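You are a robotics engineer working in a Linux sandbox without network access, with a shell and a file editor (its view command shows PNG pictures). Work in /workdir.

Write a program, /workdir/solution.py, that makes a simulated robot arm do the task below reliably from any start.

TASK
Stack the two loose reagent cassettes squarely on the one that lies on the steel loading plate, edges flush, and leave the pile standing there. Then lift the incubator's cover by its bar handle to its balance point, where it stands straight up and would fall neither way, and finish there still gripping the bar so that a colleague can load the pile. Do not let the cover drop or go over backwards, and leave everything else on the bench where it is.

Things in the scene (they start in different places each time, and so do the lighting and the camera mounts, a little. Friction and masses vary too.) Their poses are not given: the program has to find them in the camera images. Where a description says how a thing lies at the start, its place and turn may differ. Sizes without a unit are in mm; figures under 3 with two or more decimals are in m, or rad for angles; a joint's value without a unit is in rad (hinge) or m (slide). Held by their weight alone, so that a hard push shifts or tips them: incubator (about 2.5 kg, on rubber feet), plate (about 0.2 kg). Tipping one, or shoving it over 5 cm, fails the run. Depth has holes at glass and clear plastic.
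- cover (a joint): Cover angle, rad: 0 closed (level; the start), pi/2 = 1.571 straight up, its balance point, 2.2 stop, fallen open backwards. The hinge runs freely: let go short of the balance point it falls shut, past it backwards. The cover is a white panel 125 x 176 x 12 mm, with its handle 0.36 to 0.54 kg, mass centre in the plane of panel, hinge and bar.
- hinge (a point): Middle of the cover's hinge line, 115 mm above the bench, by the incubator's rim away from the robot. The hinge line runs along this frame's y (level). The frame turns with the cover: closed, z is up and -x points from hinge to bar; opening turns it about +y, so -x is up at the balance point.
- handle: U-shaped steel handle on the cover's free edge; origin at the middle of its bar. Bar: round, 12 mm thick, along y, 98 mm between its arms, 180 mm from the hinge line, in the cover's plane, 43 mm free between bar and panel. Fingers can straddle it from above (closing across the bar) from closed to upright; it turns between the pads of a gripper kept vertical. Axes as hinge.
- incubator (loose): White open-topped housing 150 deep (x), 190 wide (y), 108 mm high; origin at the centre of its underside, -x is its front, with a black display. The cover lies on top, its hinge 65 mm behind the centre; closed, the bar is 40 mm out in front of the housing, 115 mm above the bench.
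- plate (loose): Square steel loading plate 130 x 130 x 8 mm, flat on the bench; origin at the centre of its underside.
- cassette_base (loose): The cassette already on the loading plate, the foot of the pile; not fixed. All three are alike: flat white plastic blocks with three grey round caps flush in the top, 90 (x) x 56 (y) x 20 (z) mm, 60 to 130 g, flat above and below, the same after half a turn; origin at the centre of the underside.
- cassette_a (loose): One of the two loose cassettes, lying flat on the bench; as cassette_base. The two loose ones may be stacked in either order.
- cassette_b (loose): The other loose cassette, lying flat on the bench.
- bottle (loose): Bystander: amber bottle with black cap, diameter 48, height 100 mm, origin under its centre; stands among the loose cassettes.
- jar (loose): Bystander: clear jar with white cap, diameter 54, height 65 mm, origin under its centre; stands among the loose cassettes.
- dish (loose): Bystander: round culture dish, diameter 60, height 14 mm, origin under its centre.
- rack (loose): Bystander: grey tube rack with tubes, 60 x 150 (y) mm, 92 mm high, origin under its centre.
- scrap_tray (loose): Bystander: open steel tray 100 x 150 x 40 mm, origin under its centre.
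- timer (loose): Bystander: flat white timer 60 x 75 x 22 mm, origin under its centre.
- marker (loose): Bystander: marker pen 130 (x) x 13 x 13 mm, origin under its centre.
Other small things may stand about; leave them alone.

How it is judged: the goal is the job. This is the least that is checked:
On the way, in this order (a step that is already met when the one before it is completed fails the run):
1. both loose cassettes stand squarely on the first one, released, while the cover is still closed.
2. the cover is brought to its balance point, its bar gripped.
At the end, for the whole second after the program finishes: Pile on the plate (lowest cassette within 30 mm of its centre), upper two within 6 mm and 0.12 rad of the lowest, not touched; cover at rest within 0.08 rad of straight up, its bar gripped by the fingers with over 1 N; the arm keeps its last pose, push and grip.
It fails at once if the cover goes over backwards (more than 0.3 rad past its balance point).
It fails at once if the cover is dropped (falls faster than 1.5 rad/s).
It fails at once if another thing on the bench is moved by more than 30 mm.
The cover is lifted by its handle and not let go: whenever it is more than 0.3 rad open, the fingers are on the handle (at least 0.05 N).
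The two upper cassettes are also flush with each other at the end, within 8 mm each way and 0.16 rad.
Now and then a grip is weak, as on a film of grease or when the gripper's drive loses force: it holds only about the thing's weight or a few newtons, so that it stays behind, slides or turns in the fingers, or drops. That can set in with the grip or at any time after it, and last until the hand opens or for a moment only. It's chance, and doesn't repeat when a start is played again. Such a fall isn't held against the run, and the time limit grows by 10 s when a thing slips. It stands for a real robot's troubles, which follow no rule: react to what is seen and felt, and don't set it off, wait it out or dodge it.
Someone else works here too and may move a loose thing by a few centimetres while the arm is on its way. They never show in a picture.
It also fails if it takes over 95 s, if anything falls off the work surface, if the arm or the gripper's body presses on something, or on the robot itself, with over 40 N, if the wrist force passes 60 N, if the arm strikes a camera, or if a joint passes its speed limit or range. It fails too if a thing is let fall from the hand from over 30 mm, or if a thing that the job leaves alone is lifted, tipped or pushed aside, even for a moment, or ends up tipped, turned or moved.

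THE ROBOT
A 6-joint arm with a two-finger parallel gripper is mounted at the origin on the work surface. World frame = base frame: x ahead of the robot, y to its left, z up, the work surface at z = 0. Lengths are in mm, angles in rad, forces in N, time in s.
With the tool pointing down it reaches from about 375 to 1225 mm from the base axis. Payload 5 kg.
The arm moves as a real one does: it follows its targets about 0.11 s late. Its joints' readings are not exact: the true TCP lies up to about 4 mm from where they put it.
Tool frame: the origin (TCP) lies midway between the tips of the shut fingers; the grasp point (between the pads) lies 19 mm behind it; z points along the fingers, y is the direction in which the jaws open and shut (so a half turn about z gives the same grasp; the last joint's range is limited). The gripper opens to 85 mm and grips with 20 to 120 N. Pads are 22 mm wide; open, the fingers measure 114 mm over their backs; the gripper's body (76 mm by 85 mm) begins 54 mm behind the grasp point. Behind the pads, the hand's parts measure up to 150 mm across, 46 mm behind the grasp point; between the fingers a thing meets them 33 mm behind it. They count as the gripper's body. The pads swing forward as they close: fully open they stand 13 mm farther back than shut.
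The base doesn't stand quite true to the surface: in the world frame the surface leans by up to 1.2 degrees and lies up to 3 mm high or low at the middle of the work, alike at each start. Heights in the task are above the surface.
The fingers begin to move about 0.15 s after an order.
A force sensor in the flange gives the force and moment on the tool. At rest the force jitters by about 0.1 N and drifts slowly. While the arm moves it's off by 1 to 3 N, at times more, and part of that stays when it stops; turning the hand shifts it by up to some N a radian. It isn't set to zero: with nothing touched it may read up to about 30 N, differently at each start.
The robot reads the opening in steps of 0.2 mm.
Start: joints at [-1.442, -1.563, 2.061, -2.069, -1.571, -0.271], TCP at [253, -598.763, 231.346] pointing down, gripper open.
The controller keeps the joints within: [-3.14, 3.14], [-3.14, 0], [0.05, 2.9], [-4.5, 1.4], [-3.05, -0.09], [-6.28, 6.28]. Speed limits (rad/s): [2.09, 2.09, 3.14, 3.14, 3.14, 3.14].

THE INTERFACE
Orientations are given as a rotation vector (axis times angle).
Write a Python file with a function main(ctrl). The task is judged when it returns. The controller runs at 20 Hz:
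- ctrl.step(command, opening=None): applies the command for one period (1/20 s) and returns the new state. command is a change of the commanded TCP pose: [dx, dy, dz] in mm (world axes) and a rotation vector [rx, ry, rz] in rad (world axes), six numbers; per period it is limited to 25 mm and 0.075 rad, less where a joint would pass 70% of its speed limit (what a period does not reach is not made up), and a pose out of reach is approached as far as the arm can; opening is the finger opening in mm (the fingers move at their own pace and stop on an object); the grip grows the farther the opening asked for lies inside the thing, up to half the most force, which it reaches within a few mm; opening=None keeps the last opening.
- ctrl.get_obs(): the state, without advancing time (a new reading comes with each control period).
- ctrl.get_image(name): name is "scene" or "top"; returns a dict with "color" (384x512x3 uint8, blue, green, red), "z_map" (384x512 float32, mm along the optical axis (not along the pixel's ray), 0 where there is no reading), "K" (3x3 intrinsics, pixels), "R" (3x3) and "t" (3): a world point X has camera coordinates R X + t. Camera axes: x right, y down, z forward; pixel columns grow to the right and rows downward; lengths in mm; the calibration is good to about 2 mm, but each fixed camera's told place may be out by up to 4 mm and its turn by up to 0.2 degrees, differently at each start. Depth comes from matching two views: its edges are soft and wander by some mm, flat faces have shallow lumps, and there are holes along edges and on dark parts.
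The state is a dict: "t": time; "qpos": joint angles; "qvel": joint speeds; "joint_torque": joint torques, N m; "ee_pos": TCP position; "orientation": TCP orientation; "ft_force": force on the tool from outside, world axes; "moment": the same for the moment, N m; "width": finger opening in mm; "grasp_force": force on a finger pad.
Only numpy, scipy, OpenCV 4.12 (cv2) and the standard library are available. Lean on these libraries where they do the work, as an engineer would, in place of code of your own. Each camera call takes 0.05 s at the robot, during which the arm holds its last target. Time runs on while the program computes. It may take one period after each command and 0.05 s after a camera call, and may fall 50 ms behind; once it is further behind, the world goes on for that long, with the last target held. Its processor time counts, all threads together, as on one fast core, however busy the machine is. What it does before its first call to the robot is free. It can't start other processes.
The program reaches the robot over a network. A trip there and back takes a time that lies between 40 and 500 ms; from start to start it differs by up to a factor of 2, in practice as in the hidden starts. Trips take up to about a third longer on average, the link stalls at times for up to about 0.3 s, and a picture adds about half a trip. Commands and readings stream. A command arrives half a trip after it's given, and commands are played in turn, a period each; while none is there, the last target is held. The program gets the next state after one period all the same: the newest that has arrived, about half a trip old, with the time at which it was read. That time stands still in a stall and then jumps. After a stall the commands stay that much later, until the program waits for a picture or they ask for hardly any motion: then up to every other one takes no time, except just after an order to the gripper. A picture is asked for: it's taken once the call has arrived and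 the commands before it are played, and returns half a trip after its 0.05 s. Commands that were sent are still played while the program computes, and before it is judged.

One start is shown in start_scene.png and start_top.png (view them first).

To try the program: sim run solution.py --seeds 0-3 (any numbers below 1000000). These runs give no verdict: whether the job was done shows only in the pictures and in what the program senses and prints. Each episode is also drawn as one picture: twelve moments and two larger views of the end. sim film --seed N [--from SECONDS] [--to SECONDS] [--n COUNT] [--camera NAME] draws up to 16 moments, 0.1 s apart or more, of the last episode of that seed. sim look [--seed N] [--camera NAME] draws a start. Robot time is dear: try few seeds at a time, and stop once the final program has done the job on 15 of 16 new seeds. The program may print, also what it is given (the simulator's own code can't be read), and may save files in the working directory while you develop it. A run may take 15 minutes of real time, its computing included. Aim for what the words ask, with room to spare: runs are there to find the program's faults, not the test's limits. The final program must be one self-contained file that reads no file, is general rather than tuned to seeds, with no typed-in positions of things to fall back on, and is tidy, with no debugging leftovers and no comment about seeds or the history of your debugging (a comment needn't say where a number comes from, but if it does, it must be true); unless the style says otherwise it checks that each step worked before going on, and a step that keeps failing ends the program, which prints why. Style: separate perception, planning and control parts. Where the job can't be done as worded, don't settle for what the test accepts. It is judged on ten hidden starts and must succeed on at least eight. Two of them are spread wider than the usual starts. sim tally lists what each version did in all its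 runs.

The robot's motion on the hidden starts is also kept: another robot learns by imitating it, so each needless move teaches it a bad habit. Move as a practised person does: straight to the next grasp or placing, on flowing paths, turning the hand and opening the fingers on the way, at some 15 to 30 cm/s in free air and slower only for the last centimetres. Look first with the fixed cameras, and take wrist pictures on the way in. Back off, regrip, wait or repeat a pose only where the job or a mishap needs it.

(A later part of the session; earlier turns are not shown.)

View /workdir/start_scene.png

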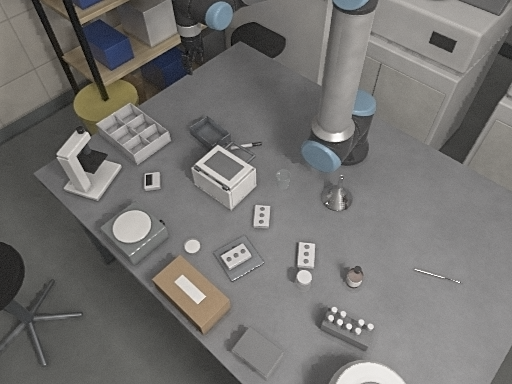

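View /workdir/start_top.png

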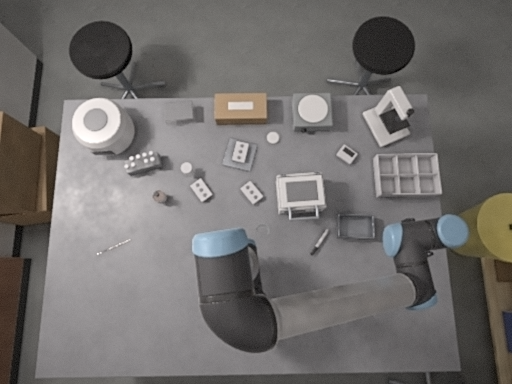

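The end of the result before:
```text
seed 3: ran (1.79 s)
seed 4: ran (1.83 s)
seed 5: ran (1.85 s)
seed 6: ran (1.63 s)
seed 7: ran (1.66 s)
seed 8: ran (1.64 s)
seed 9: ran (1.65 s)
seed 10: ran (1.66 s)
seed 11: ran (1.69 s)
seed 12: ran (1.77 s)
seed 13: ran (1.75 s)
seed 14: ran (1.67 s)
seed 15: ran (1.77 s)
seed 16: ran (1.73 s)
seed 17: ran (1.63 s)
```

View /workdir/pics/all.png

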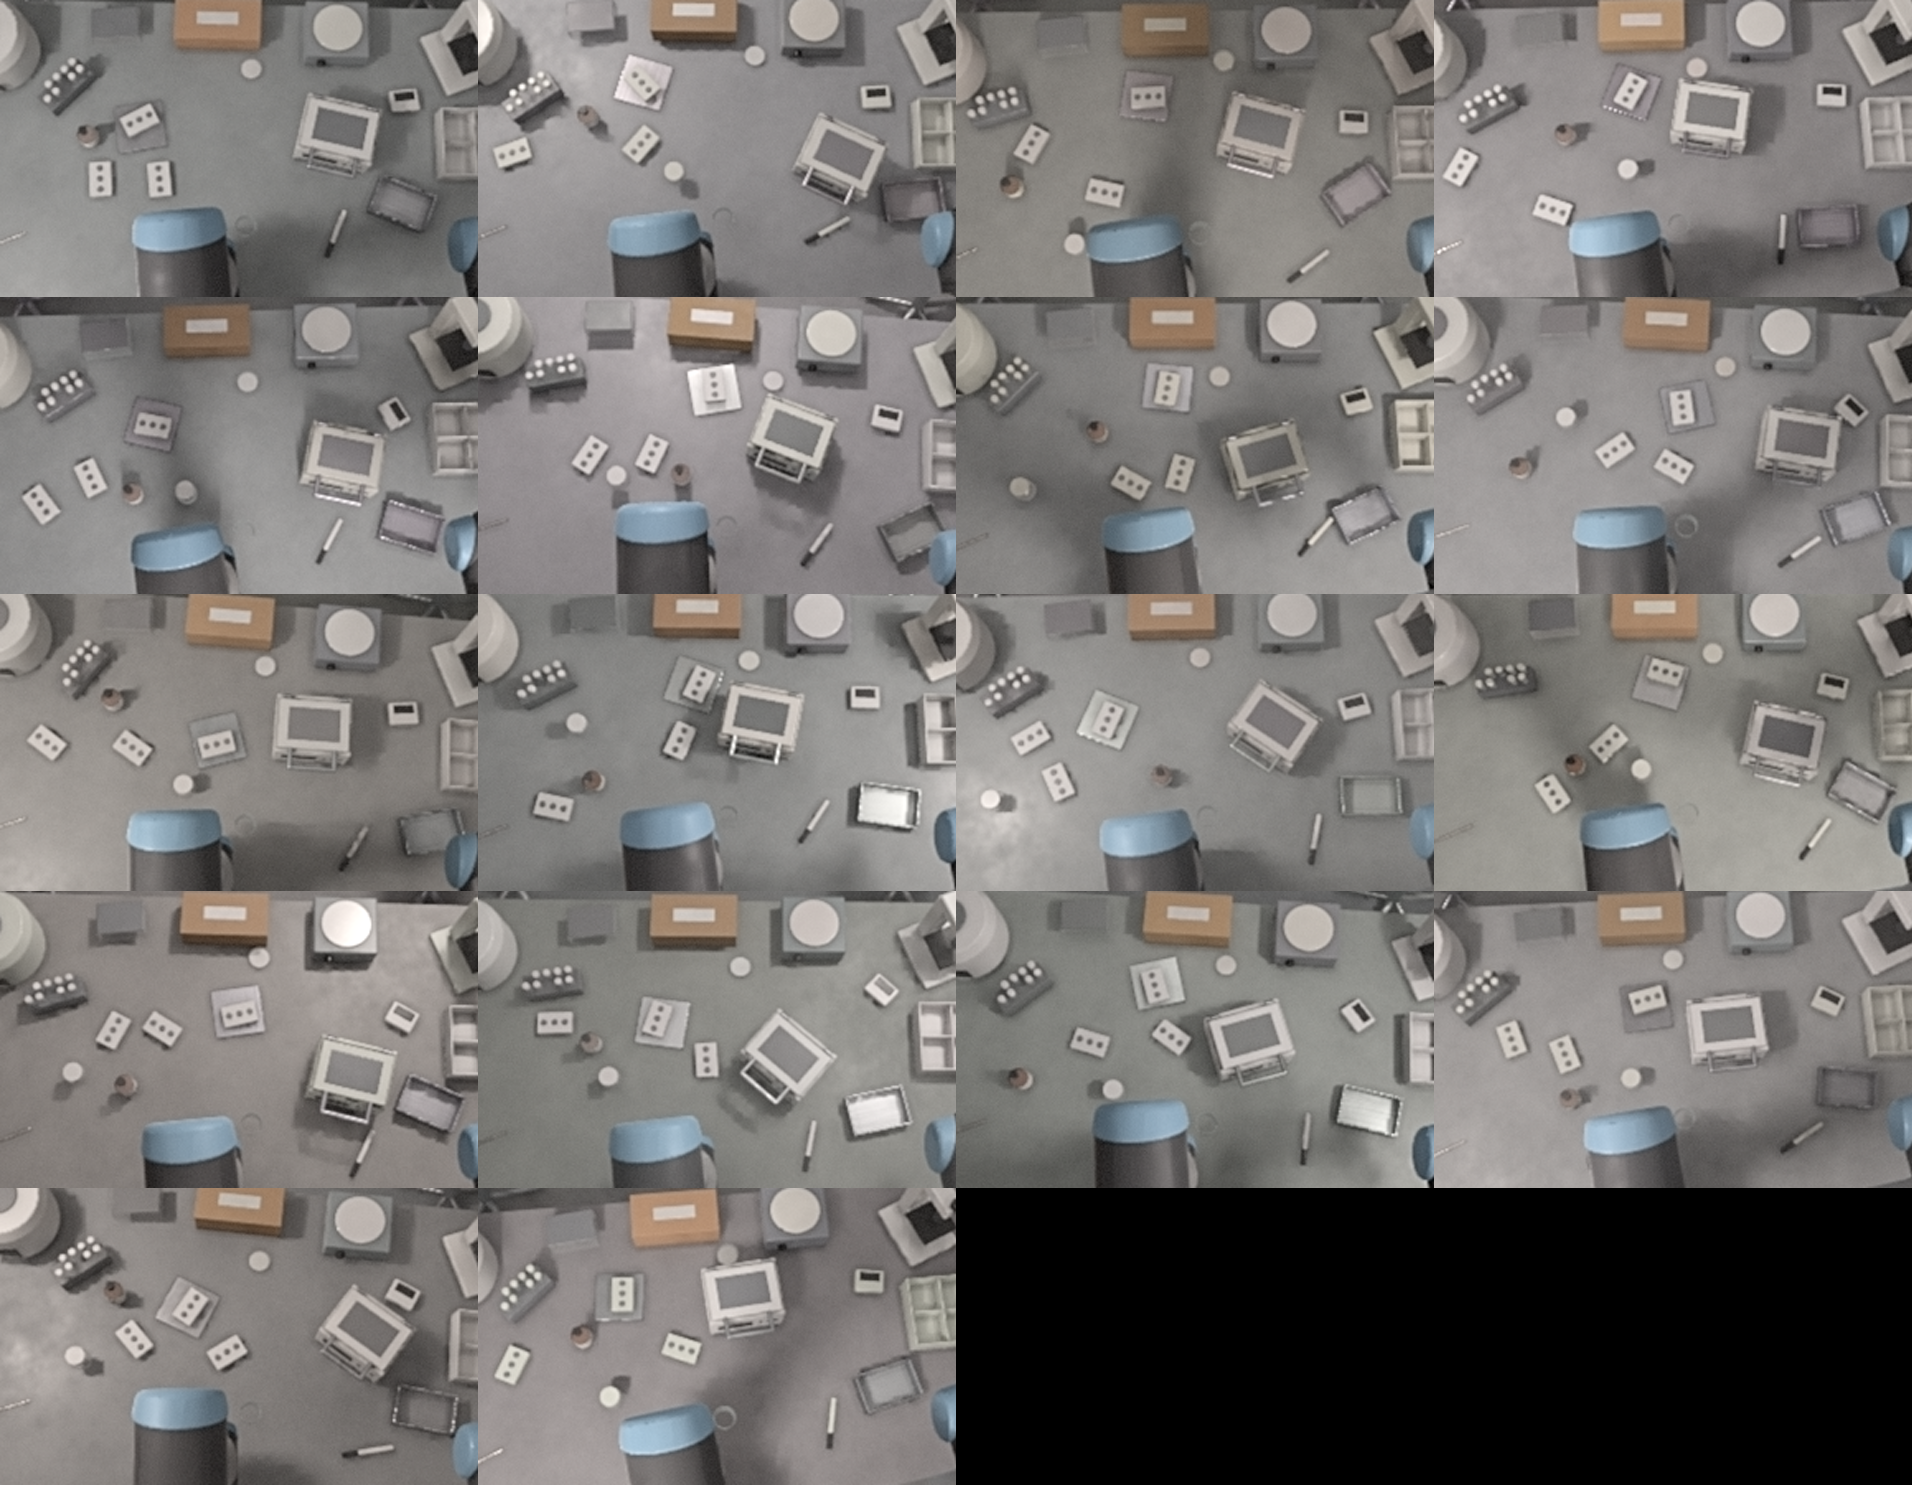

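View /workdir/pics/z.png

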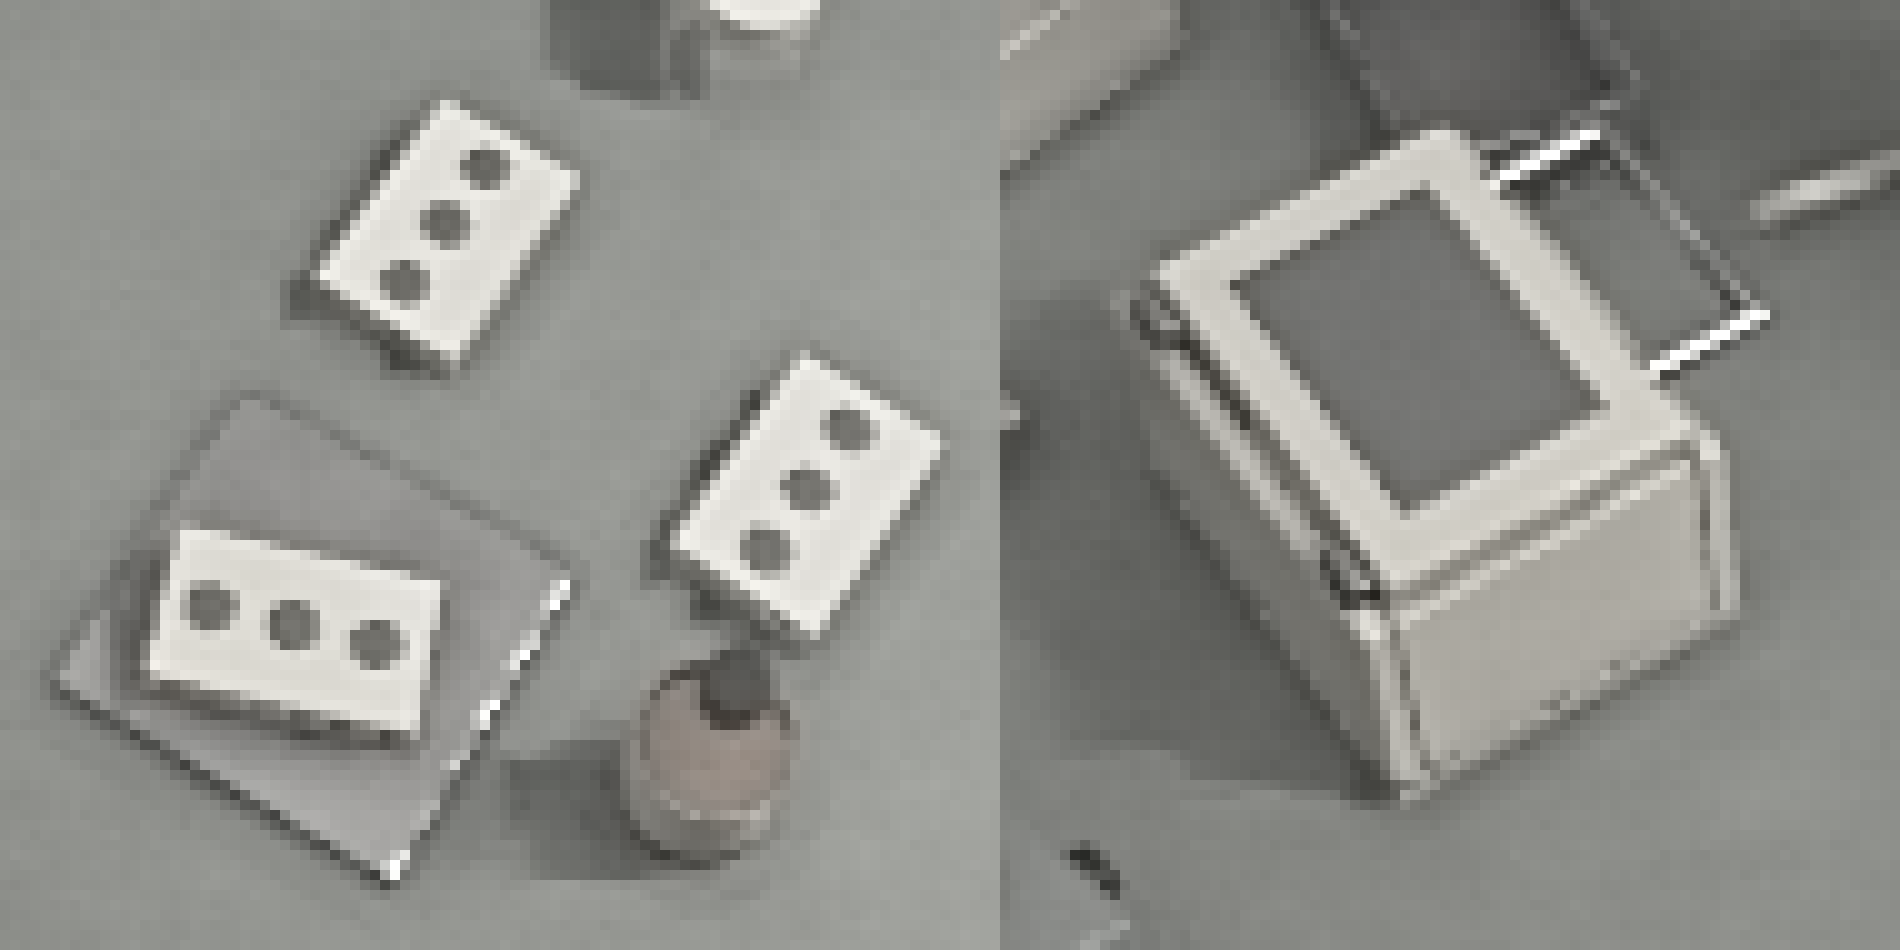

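```bash
cd /workdir; cat > a1.py <<'E'
import pickle,glob,cv2,numpy as np
from scipy.optimize import least_squares
np.set_printoptions(precision=2,suppress=True,linewidth=150)
res={'top':[],'scene':[]}; R_={'top':[],'scene':[]}
for i,f in enumerate(sorted(glob.glob('data/g_*'))):
    o,out=pickle.load(open(f,'rb'))
    row=[]
    for n,im in out[:2]:
        K,R,t=im['K'],im['R'],im['t']
        z=im['z_map']; v,u=np.mgrid[:384,:512]
        P=np.stack([(u-K[0,2])/K[0,0]*z,(v-K[1,2])/K[1,1]*z,z],-1)
        W=(P-t)@R
        m=(z>0)&(W[...,0]>250)&(W[...,0]<850)&(abs(W[...,1])<550)&(abs(W[...,2])<25)
        p=W[m]; A=np.c_[(p[:,0]-600)/1000,p[:,1]/1000,np.ones(len(p))]
        k=np.ones(len(p),bool)
        for it in range(8):
            c=np.linalg.lstsq(A[k],p[k,2],rcond=None)[0]; r=p[:,2]-A@c; k=abs(r)<2.2*r[k].std()
        row+=list(c)+[r[k].std()]; res[n].append(c)
        rr=W[...,2]-((W[...,0]-600)/1000*c[0]+W[...,1]/1000*c[1]+c[2]); ok=((z>0)&(abs(rr)<12)).astype(np.float32)
        s=cv2.GaussianBlur((rr*ok).astype(np.float32),(0,0),4)/(cv2.GaussianBlur(ok,(0,0),4)+1e-6)
        if i<4: R_[n].append(cv2.applyColorMap(np.clip(s*25+128,0,255).astype(np.uint8),cv2.COLORMAP_TURBO)*ok[...,None].astype(np.uint8))
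    print(np.array(row))
for n in res: print(n,np.mean(res[n],0),np.std(res[n],0))
cv2.imwrite('pics/z.png',np.vstack([np.hstack(R_[n]) for n in R_]))
E
python3 a1.py
```

View /workdir/pics/z.png

```text
[ 13.77 -14.23   0.18   3.64  16.66 -10.31  -0.17   2.98]
[ 15.47 -15.81   7.62   3.65  17.92 -13.47   8.57   3.01]
[ 17.76 -14.03   6.58   3.63  17.57 -11.77   2.93   3.02]
[ 15.97 -12.69   6.05   3.77  15.24 -13.94   8.26   3.02]
[ 15.63 -11.6   -0.83   3.73  13.77 -13.3    4.63   2.92]
[ 18.69 -13.79   4.4    3.6   13.87 -12.21   0.89   2.96]
[ 14.03 -13.78   7.44   3.73  17.62 -16.23   2.58   2.89]
[ 15.07  -9.71   5.8    3.7   17.43 -10.59   4.94   2.92]
[ 17.23 -13.44   5.78   3.67  17.14 -10.13  -1.85   3.04]
[ 16.42 -10.53   7.23   3.59  17.48 -13.8   -2.97   2.96]
[ 20.57 -11.23   9.75   3.66  18.11 -13.22   6.76   2.96]
[ 13.72 -12.7    2.56   3.69  13.72 -13.     2.42   3.05]
[ 15.94 -12.98   5.2    3.64  19.31  -8.27   1.84   3.11]
[ 14.21 -12.53   7.63   3.77  14.47  -9.84  -4.51   2.88]
[ 16.31 -15.08  -0.19   3.69  16.25 -10.8   -0.79   3.04]
[ 13.57 -11.51   1.93   3.79  16.61 -13.79   4.44   2.92]
[ 18.23 -12.43   7.06   3.63  15.72 -10.57   2.2    2.92]
[ 17.62  -8.95   2.71   3.63  17.43 -11.77   1.4    3.01]
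top [ 16.12 -12.61   4.83] [1.9  1.75 2.99]
scene [ 16.46 -12.06   2.31] [1.61 1.9  3.51]
```

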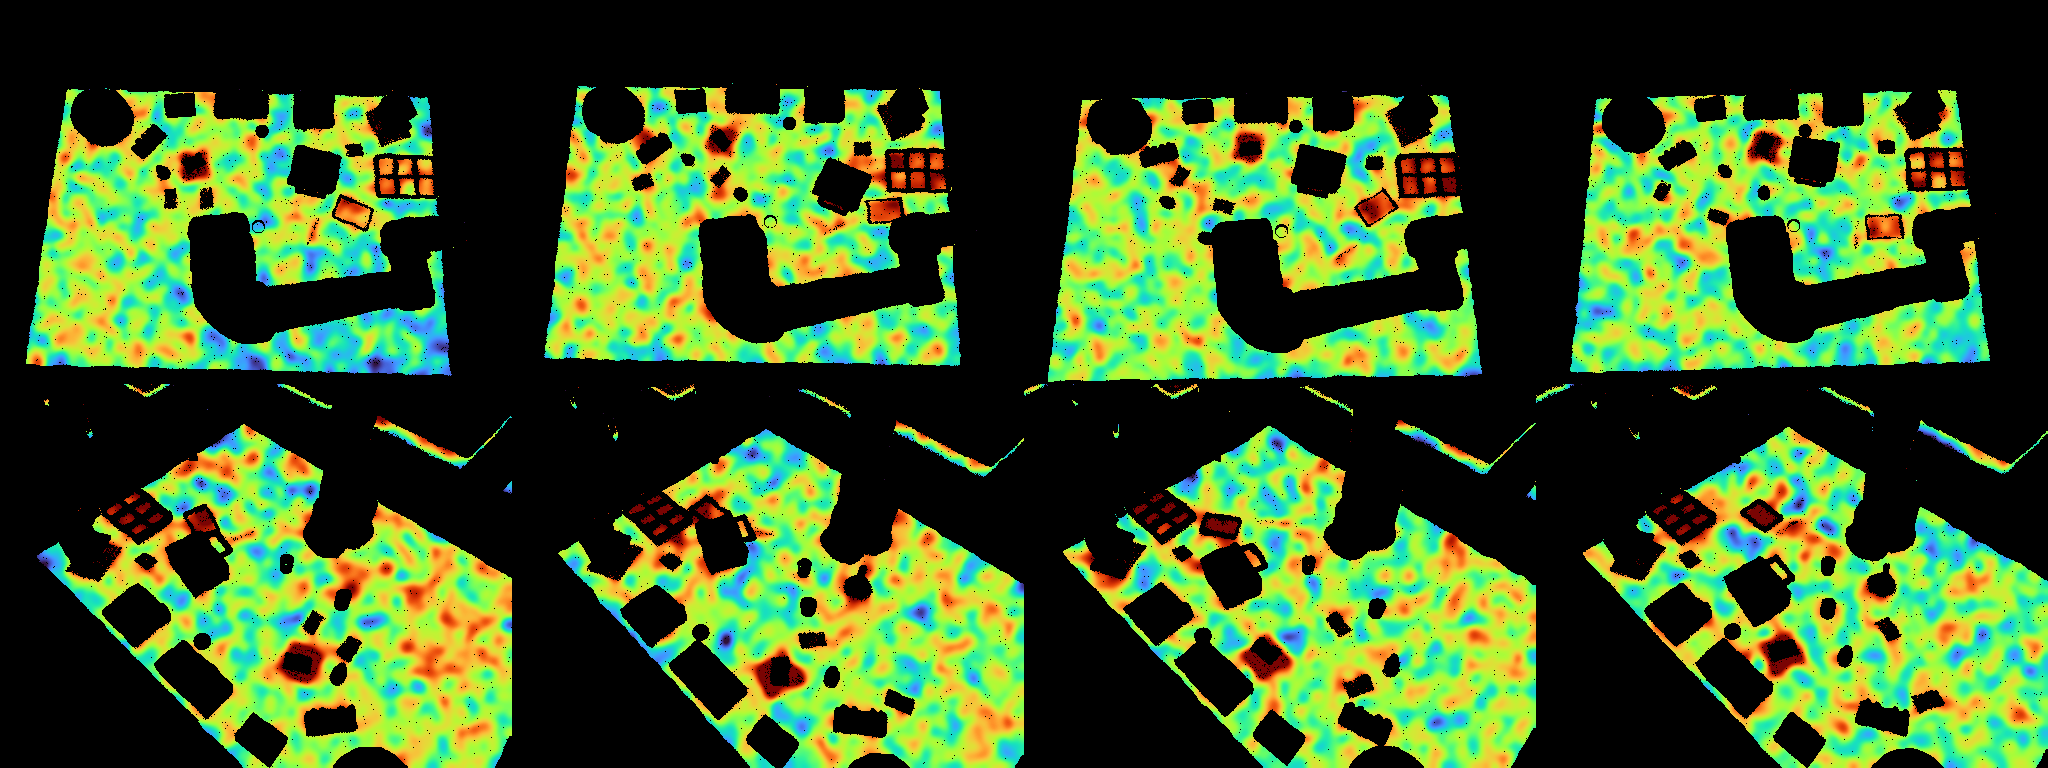

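```bash
cd /workdir; cat > a2.py <<'E'
import pickle,glob,cv2,numpy as np
from scipy.optimize import least_squares
from scipy.spatial.transform import Rotation as Ro
from scipy import ndimage as nd
np.set_printoptions(precision=2,suppress=True,linewidth=170)
class V:
    def __init__(s,im):
        K,R,t=im['K'],im['R'],im['t']; z=im['z_map']; v,u=np.mgrid[:384,:512]
        P=np.stack([(u-K[0,2])/K[0,0]*z,(v-K[1,2])/K[1,1]*z,z],-1); W=(P-t)@R
        m=(z>0)&(W[...,0]>250)&(W[...,0]<850)&(abs(W[...,1])<550)&(abs(W[...,2])<25)
        p=W[m]; A=np.c_[(p[:,0]-600),p[:,1],np.ones(len(p))]; k=np.ones(len(p),bool)
        for it in range(8):
            c=np.linalg.lstsq(A[k],p[k,2],rcond=None)[0]; r=p[:,2]-A@c; k=abs(r)<2.2*r[k].std()
        B=Ro.from_rotvec([c[1],-c[0],0]).as_matrix(); o=np.array([600,0,c[2]])-B@[600,0,0]
        s.K=K; s.R=R@B; s.t=R@o+t; s.W=(P-s.t)@s.R; s.ok=z>0; s.g=im['color'].astype(np.float32).mean(2)
    def proj(s,X):
        p=(X@s.R.T+s.t)@s.K.T; return p[...,:2]/p[...,2:]
    def samp(s,X,img=None):
        uv=s.proj(X).astype(np.float32); return cv2.remap(s.g if img is None else img,uv[...,0],uv[...,1],cv2.INTER_CUBIC)
def grid(c,yaw,z,hx,hy,st):
    x,y=np.meshgrid(np.arange(-hx,hx+.01,st),np.arange(-hy,hy+.01,st))
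    return np.stack([c[0]+x*np.cos(yaw)-y*np.sin(yaw),c[1]+x*np.sin(yaw)+y*np.cos(yaw),x*0+z],-1),x,y
sg=lambda d:1/(1+np.exp(-d/1.1))
def cas(x,y,sp=27,r=8.5,L=45,Wd=28):
    return sg(L-abs(x))*sg(Wd-abs(y)), sum(sg(r-np.hypot(x-k*sp,y)) for k in(-1,0,1))
def cov(x,y,a=43,b=62,L=62.5,Wd=88,dx=0):
    return sg(L-abs(x-dx))*sg(Wd-abs(y)), sg(a-abs(x))*sg(b-abs(y))
def find(v,fn,z,h,n,angs):
    X,_,_=grid((600,50),0,z,330,600,3); img=v.samp(X); x,y=np.meshgrid(*[np.arange(-h,h+.1,3)]*2); S=[]
    for a in angs:
        A,B=fn(x*np.cos(a)+y*np.sin(a),-x*np.sin(a)+y*np.cos(a)); S.append(cv2.matchTemplate(img,(A-B).astype(np.float32),cv2.TM_CCOEFF_NORMED))
    S=np.array(S); out=[]
    for i in range(n):
        k,r,c=np.unravel_index(S.argmax(),S.shape); out.append((*X[r+h//3,c+h//3,:2],angs[k],S.max())); S[:,max(r-15,0):r+15,max(c-15,0):c+15]=0
    return out
def fit(v,fn,p,z,hx,hy,d0):
    X,_,_=grid(p,p[2],z,hx,hy,1.5); I=v.samp(X).ravel(); X=X.reshape(-1,3)
    def f(q):
        d=X[:,:2]-q[:2]; A,B=fn(d@[np.cos(q[2]),np.sin(q[2])],d@[-np.sin(q[2]),np.cos(q[2])],*q[3:]); M=np.c_[A,B,A*0+1]
        return M@np.linalg.lstsq(M,I,rcond=None)[0]-I
    return least_squares(f,[*p[:3],*d0]).x
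if __name__=='__main__':
  acc={}; C=[];D=[]
  for i,f in enumerate(sorted(glob.glob('data/g_*'))):
    o,out=pickle.load(open(f,'rb'))
    for n,im in out[:2]:
        v=V(im); cs=find(v,cas,22,48,4,np.arange(0,np.pi,np.pi/24)); s=''
        for p in cs[:3]:
            q=fit(v,cas,p,22,52,35,[27,8.5,45,28]); C.append(q[3:])
        p=find(v,cov,121,99,1,np.arange(-1,1,.1))[0]; q=fit(v,cov,p,121,70,95,[43,62,62,88,0]); D.append(q[3:])
        print(n,np.array([c[3] for c in cs]),round(p[3],2),q, [ (int(c[0]),int(c[1])) for c in cs[:3]])
        for z in(121,115):
            acc.setdefault((n,z),[]).append(v.samp(grid(q,q[2],z,150,120,.5)[0]))
        d=v.W[...,:2]-q[:2]; x=d@[np.cos(q[2]),np.sin(q[2])]; y=d@[-np.sin(q[2]),np.cos(q[2])]
        m=v.ok&(abs(y)<35)&(abs(x)<150); acc.setdefault(n,[]).append(np.c_[x[m],v.W[...,2][m]])
  print(np.median(C,0),np.median(D[::2],0),np.median(D[1::2],0))
  T=[]
  for n in('top','scene'):
    row=[cv2.cvtColor(np.clip(np.mean(acc[n,z],0),0,255).astype(np.uint8),cv2.COLOR_GRAY2BGR) for z in (121,115)]
    p=np.vstack(acc[n]); H=np.histogram2d(150-p[:,1],p[:,0],bins=[481,601],range=[[-90,150.5+0],[-150,150.5]])[0]
    H=np.histogram2d(200-p[:,1],p[:,0],bins=[481,601],range=[[0,240.5],[-150,150.5]])[0]
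    row.append(cv2.cvtColor(np.clip(H*120,0,255).astype(np.uint8),cv2.COLOR_GRAY2BGR))
    for r in row:
        for x in range(0,601,20): r[:8 if x%100 else 20,x]=(0,0,255)
    T.append(np.hstack(row)); print(n,np.median(p[(abs(p[:,0])<40),1]), np.median(p[(p[:,0]<-100)&(p[:,1]>100)],0))
  cv2.imwrite('pics/z.png',np.vstack(T))
E
python3 a2.py
```

View /workdir/pics/z.png

```text
top [0.95 0.9  0.9  0.68] 0.83 [ 559.03 -297.9    -0.22   41.98   64.77   61.77   87.84   -1.84] [(600, 221), (441, 161), (438, 314)]
scene [0.93 0.91 0.89 0.67] 0.8 [ 556.64 -298.4    -0.21   42.78   65.29   63.33   89.39   -1.77] [(438, 161), (435, 314), (591, 218)]
top [0.83 0.83 0.69 0.61] 0.75 [ 472.74 -364.25   -0.43   41.99   64.38   60.32   87.58   -0.73] [(513, 152), (486, 488), (822, 602)]
scene [0.92 0.9  0.89 0.71] 0.71 [ 478.32 -355.72   -0.43   42.37   64.78   62.75   89.5    -1.22] [(684, 158), (492, 494), (519, 158)]
top [0.92 0.92 0.88 0.68] 0.72 [ 572.36 -223.57   -0.28   41.74   64.76   61.88   86.7    -5.26] [(561, 368), (429, 176), (687, 68)]
scene [1.   1.   0.89 0.88] 0.78 [ 573.2  -225.77   -0.28   42.59   65.25   63.93   88.06   -4.04] [(846, 545), (822, 602), (432, 176)]
top [0.95 0.93 0.92 0.7 ] 0.82 [ 594.78 -158.54   -0.18   41.63   64.26   61.25   87.45   -1.54] [(687, 53), (489, 503), (369, 260)]
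scene [1.   0.89 0.88 0.73] 0.76 [ 599.22 -158.42   -0.18   42.36   64.96   62.78   89.17   -1.61] [(882, 494), (372, 260), (492, 506)]
top [0.92 0.9  0.87 0.67] 0.7 [ 494.02 -323.68   -0.24   41.79   64.88   66.96   88.08  -10.27] [(474, 335), (408, 464), (612, 173)]
scene [1.   1.   1.   0.88] 0.77 [ 488.63 -325.5    -0.24   42.64   65.23   63.08   87.95   -3.72] [(771, 590), (819, 590), (876, 521)]
top [0.92 0.92 0.71 0.65] 0.76 [ 555.74 -211.56   -0.3    41.58   64.2    66.04   90.9     4.02] [(495, 143), (477, 305), (693, 35)]
scene [1.   1.   1.   0.91] 0.76 [ 550.06 -211.76   -0.3    42.67   65.36   62.23   89.44    1.41] [(810, 587), (855, 587), (879, 536)]
top [0.95 0.92 0.78 0.58] 0.75 [ 474.23 -223.92    0.27   42.04   64.77   61.77   86.81    0.71] [(450, -4), (426, 125), (684, 32)]
scene [1.   1.   1.   0.91] 0.47 [ 481.68 -227.39    0.27   44.1    66.34   67.09   89.34   -5.67] [(798, 572), (882, 593), (867, 545)]
top [0.94 0.93 0.9  0.66] 0.81 [ 540.37 -335.9    -0.11   41.95   64.14   61.04   87.92   -0.39] [(507, 137), (636, -31), (471, -22)]
scene [1.   0.91 0.88 0.86] 0.79 [ 546.01 -333.88   -0.11   42.69   64.68   61.95   89.08   -0.29] [(822, 554), (516, 140), (480, -19)]
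top [0.94 0.91 0.9  0.68] 0.82 [ 578.4  -214.38    0.01   41.95   64.6    61.1    87.12   -1.22] [(531, 29), (498, 473), (501, 248)]
scene [1.   1.   0.89 0.88] 0.78 [ 571.38 -215.8     0.01   42.91   65.35   62.72   89.54   -0.87] [(870, 506), (849, 563), (519, 26)]
top [0.91 0.89 0.87 0.58] 0.76 [ 559.9  -142.51   -0.19   41.61   63.86   60.88   87.48   -0.05] [(342, 383), (519, 65), (672, 17)]
scene [0.91 0.89 0.78 0.67] 0.79 [ 560.77 -150.8    -0.19   42.59   65.35   62.59   87.71    0.63] [(522, 59), (345, 380), (672, 8)]
top [0.92 0.84 0.68 0.64] 0.85 [ 546.8  -235.5    -0.62   41.91   64.44   61.08   86.82   -2.11] [(540, 401), (420, 326), (834, 602)]
scene [0.89 0.86 0.86 0.72] 0.8 [ 540.02 -239.43   -0.63   42.56   65.14   61.45   87.82   -1.57] [(534, 398), (417, 323), (576, 191)]
top [0.9  0.9  0.88 0.64] 0.68 [ 495.71 -311.92   -0.24   41.53   64.63   61.61   85.38   -2.37] [(504, 143), (369, 287), (699, -7)]
scene [1.  1.  1.  0.9] 0.54 [ 500.22 -316.99   -0.24   42.25   65.21   66.86   88.31   -5.12] [(882, 518), (822, 587), (876, 593)]
top [0.92 0.9  0.69 0.66] 0.73 [ 446.   -307.3    -0.21   41.8    64.87   61.09   87.78    1.44] [(555, 305), (564, 179), (387, -487)]
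scene [1.   1.   1.   0.93] 0.75 [ 445.9  -304.71   -0.21   42.61   65.27   62.64   87.88    1.89] [(864, 542), (864, 602), (816, 584)]
top [0.95 0.94 0.74 0.61] 0.78 [ 482.36 -223.     -0.71   41.88   64.54   60.64   87.98    0.87] [(582, 386), (486, -19), (597, 113)]
scene [0.92 0.92 0.82 0.59] 0.81 [ 478.19 -222.09   -0.71   42.38   65.1    62.18   87.84    0.61] [(582, 392), (486, -16), (591, 113)]
top [0.93 0.91 0.65 0.64] 0.82 [ 531.37 -164.51    0.35   41.92   64.61   61.33   87.47   -1.18] [(513, 248), (540, 35), (873, 218)]
scene [0.92 0.88 0.68 0.68] 0.71 [ 536.52 -156.26    0.35   43.12   65.6    61.25   87.59    0.23] [(519, 257), (549, 47), (693, 62)]
top [0.94 0.9  0.86 0.68] 0.82 [ 534.82 -184.99    0.06   41.84   64.39   61.12   87.21   -1.2 ] [(642, 17), (501, 242), (549, 383)]
scene [0.86 0.8  0.69 0.66] 0.79 [ 542.77 -186.26    0.07   42.33   64.84   62.31   89.4    -0.53] [(510, 239), (558, 380), (396, -496)]
top [0.91 0.91 0.82 0.67] 0.76 [ 546.48 -330.93   -0.55   41.75   64.39   61.59   88.04   -1.06] [(471, 11), (480, 254), (585, 119)]
scene [1.   0.93 0.93 0.81] 0.76 [ 540.84 -329.17   -0.55   42.52   65.19   62.19   88.59   -1.71] [(792, 581), (468, 14), (477, 257)]
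top [0.94 0.93 0.9  0.69] 0.78 [ 622.79 -132.82    0.08   41.67   64.33   61.88   87.8    -1.39] [(504, 473), (510, 35), (672, 182)]
scene [0.92 0.83 0.81 0.76] 0.8 [ 628.72 -136.23    0.08   42.37   65.1    62.41   89.06   -0.63] [(519, 32), (513, 470), (675, 173)]
[27.76  8.45 45.16 28.03] [41.82 64.49 61.29 87.53 -1.19] [42.59 65.22 62.61 88.83 -1.04]
top 121.55500479945471 [-109.31  106.64]
scene 121.84882553840262 [-115.34  106.7 ]
/workdir/a2.py:23: RuntimeWarning: overflow encountered in exp
  sg=lambda d:1/(1+np.exp(-d/1.1))
```

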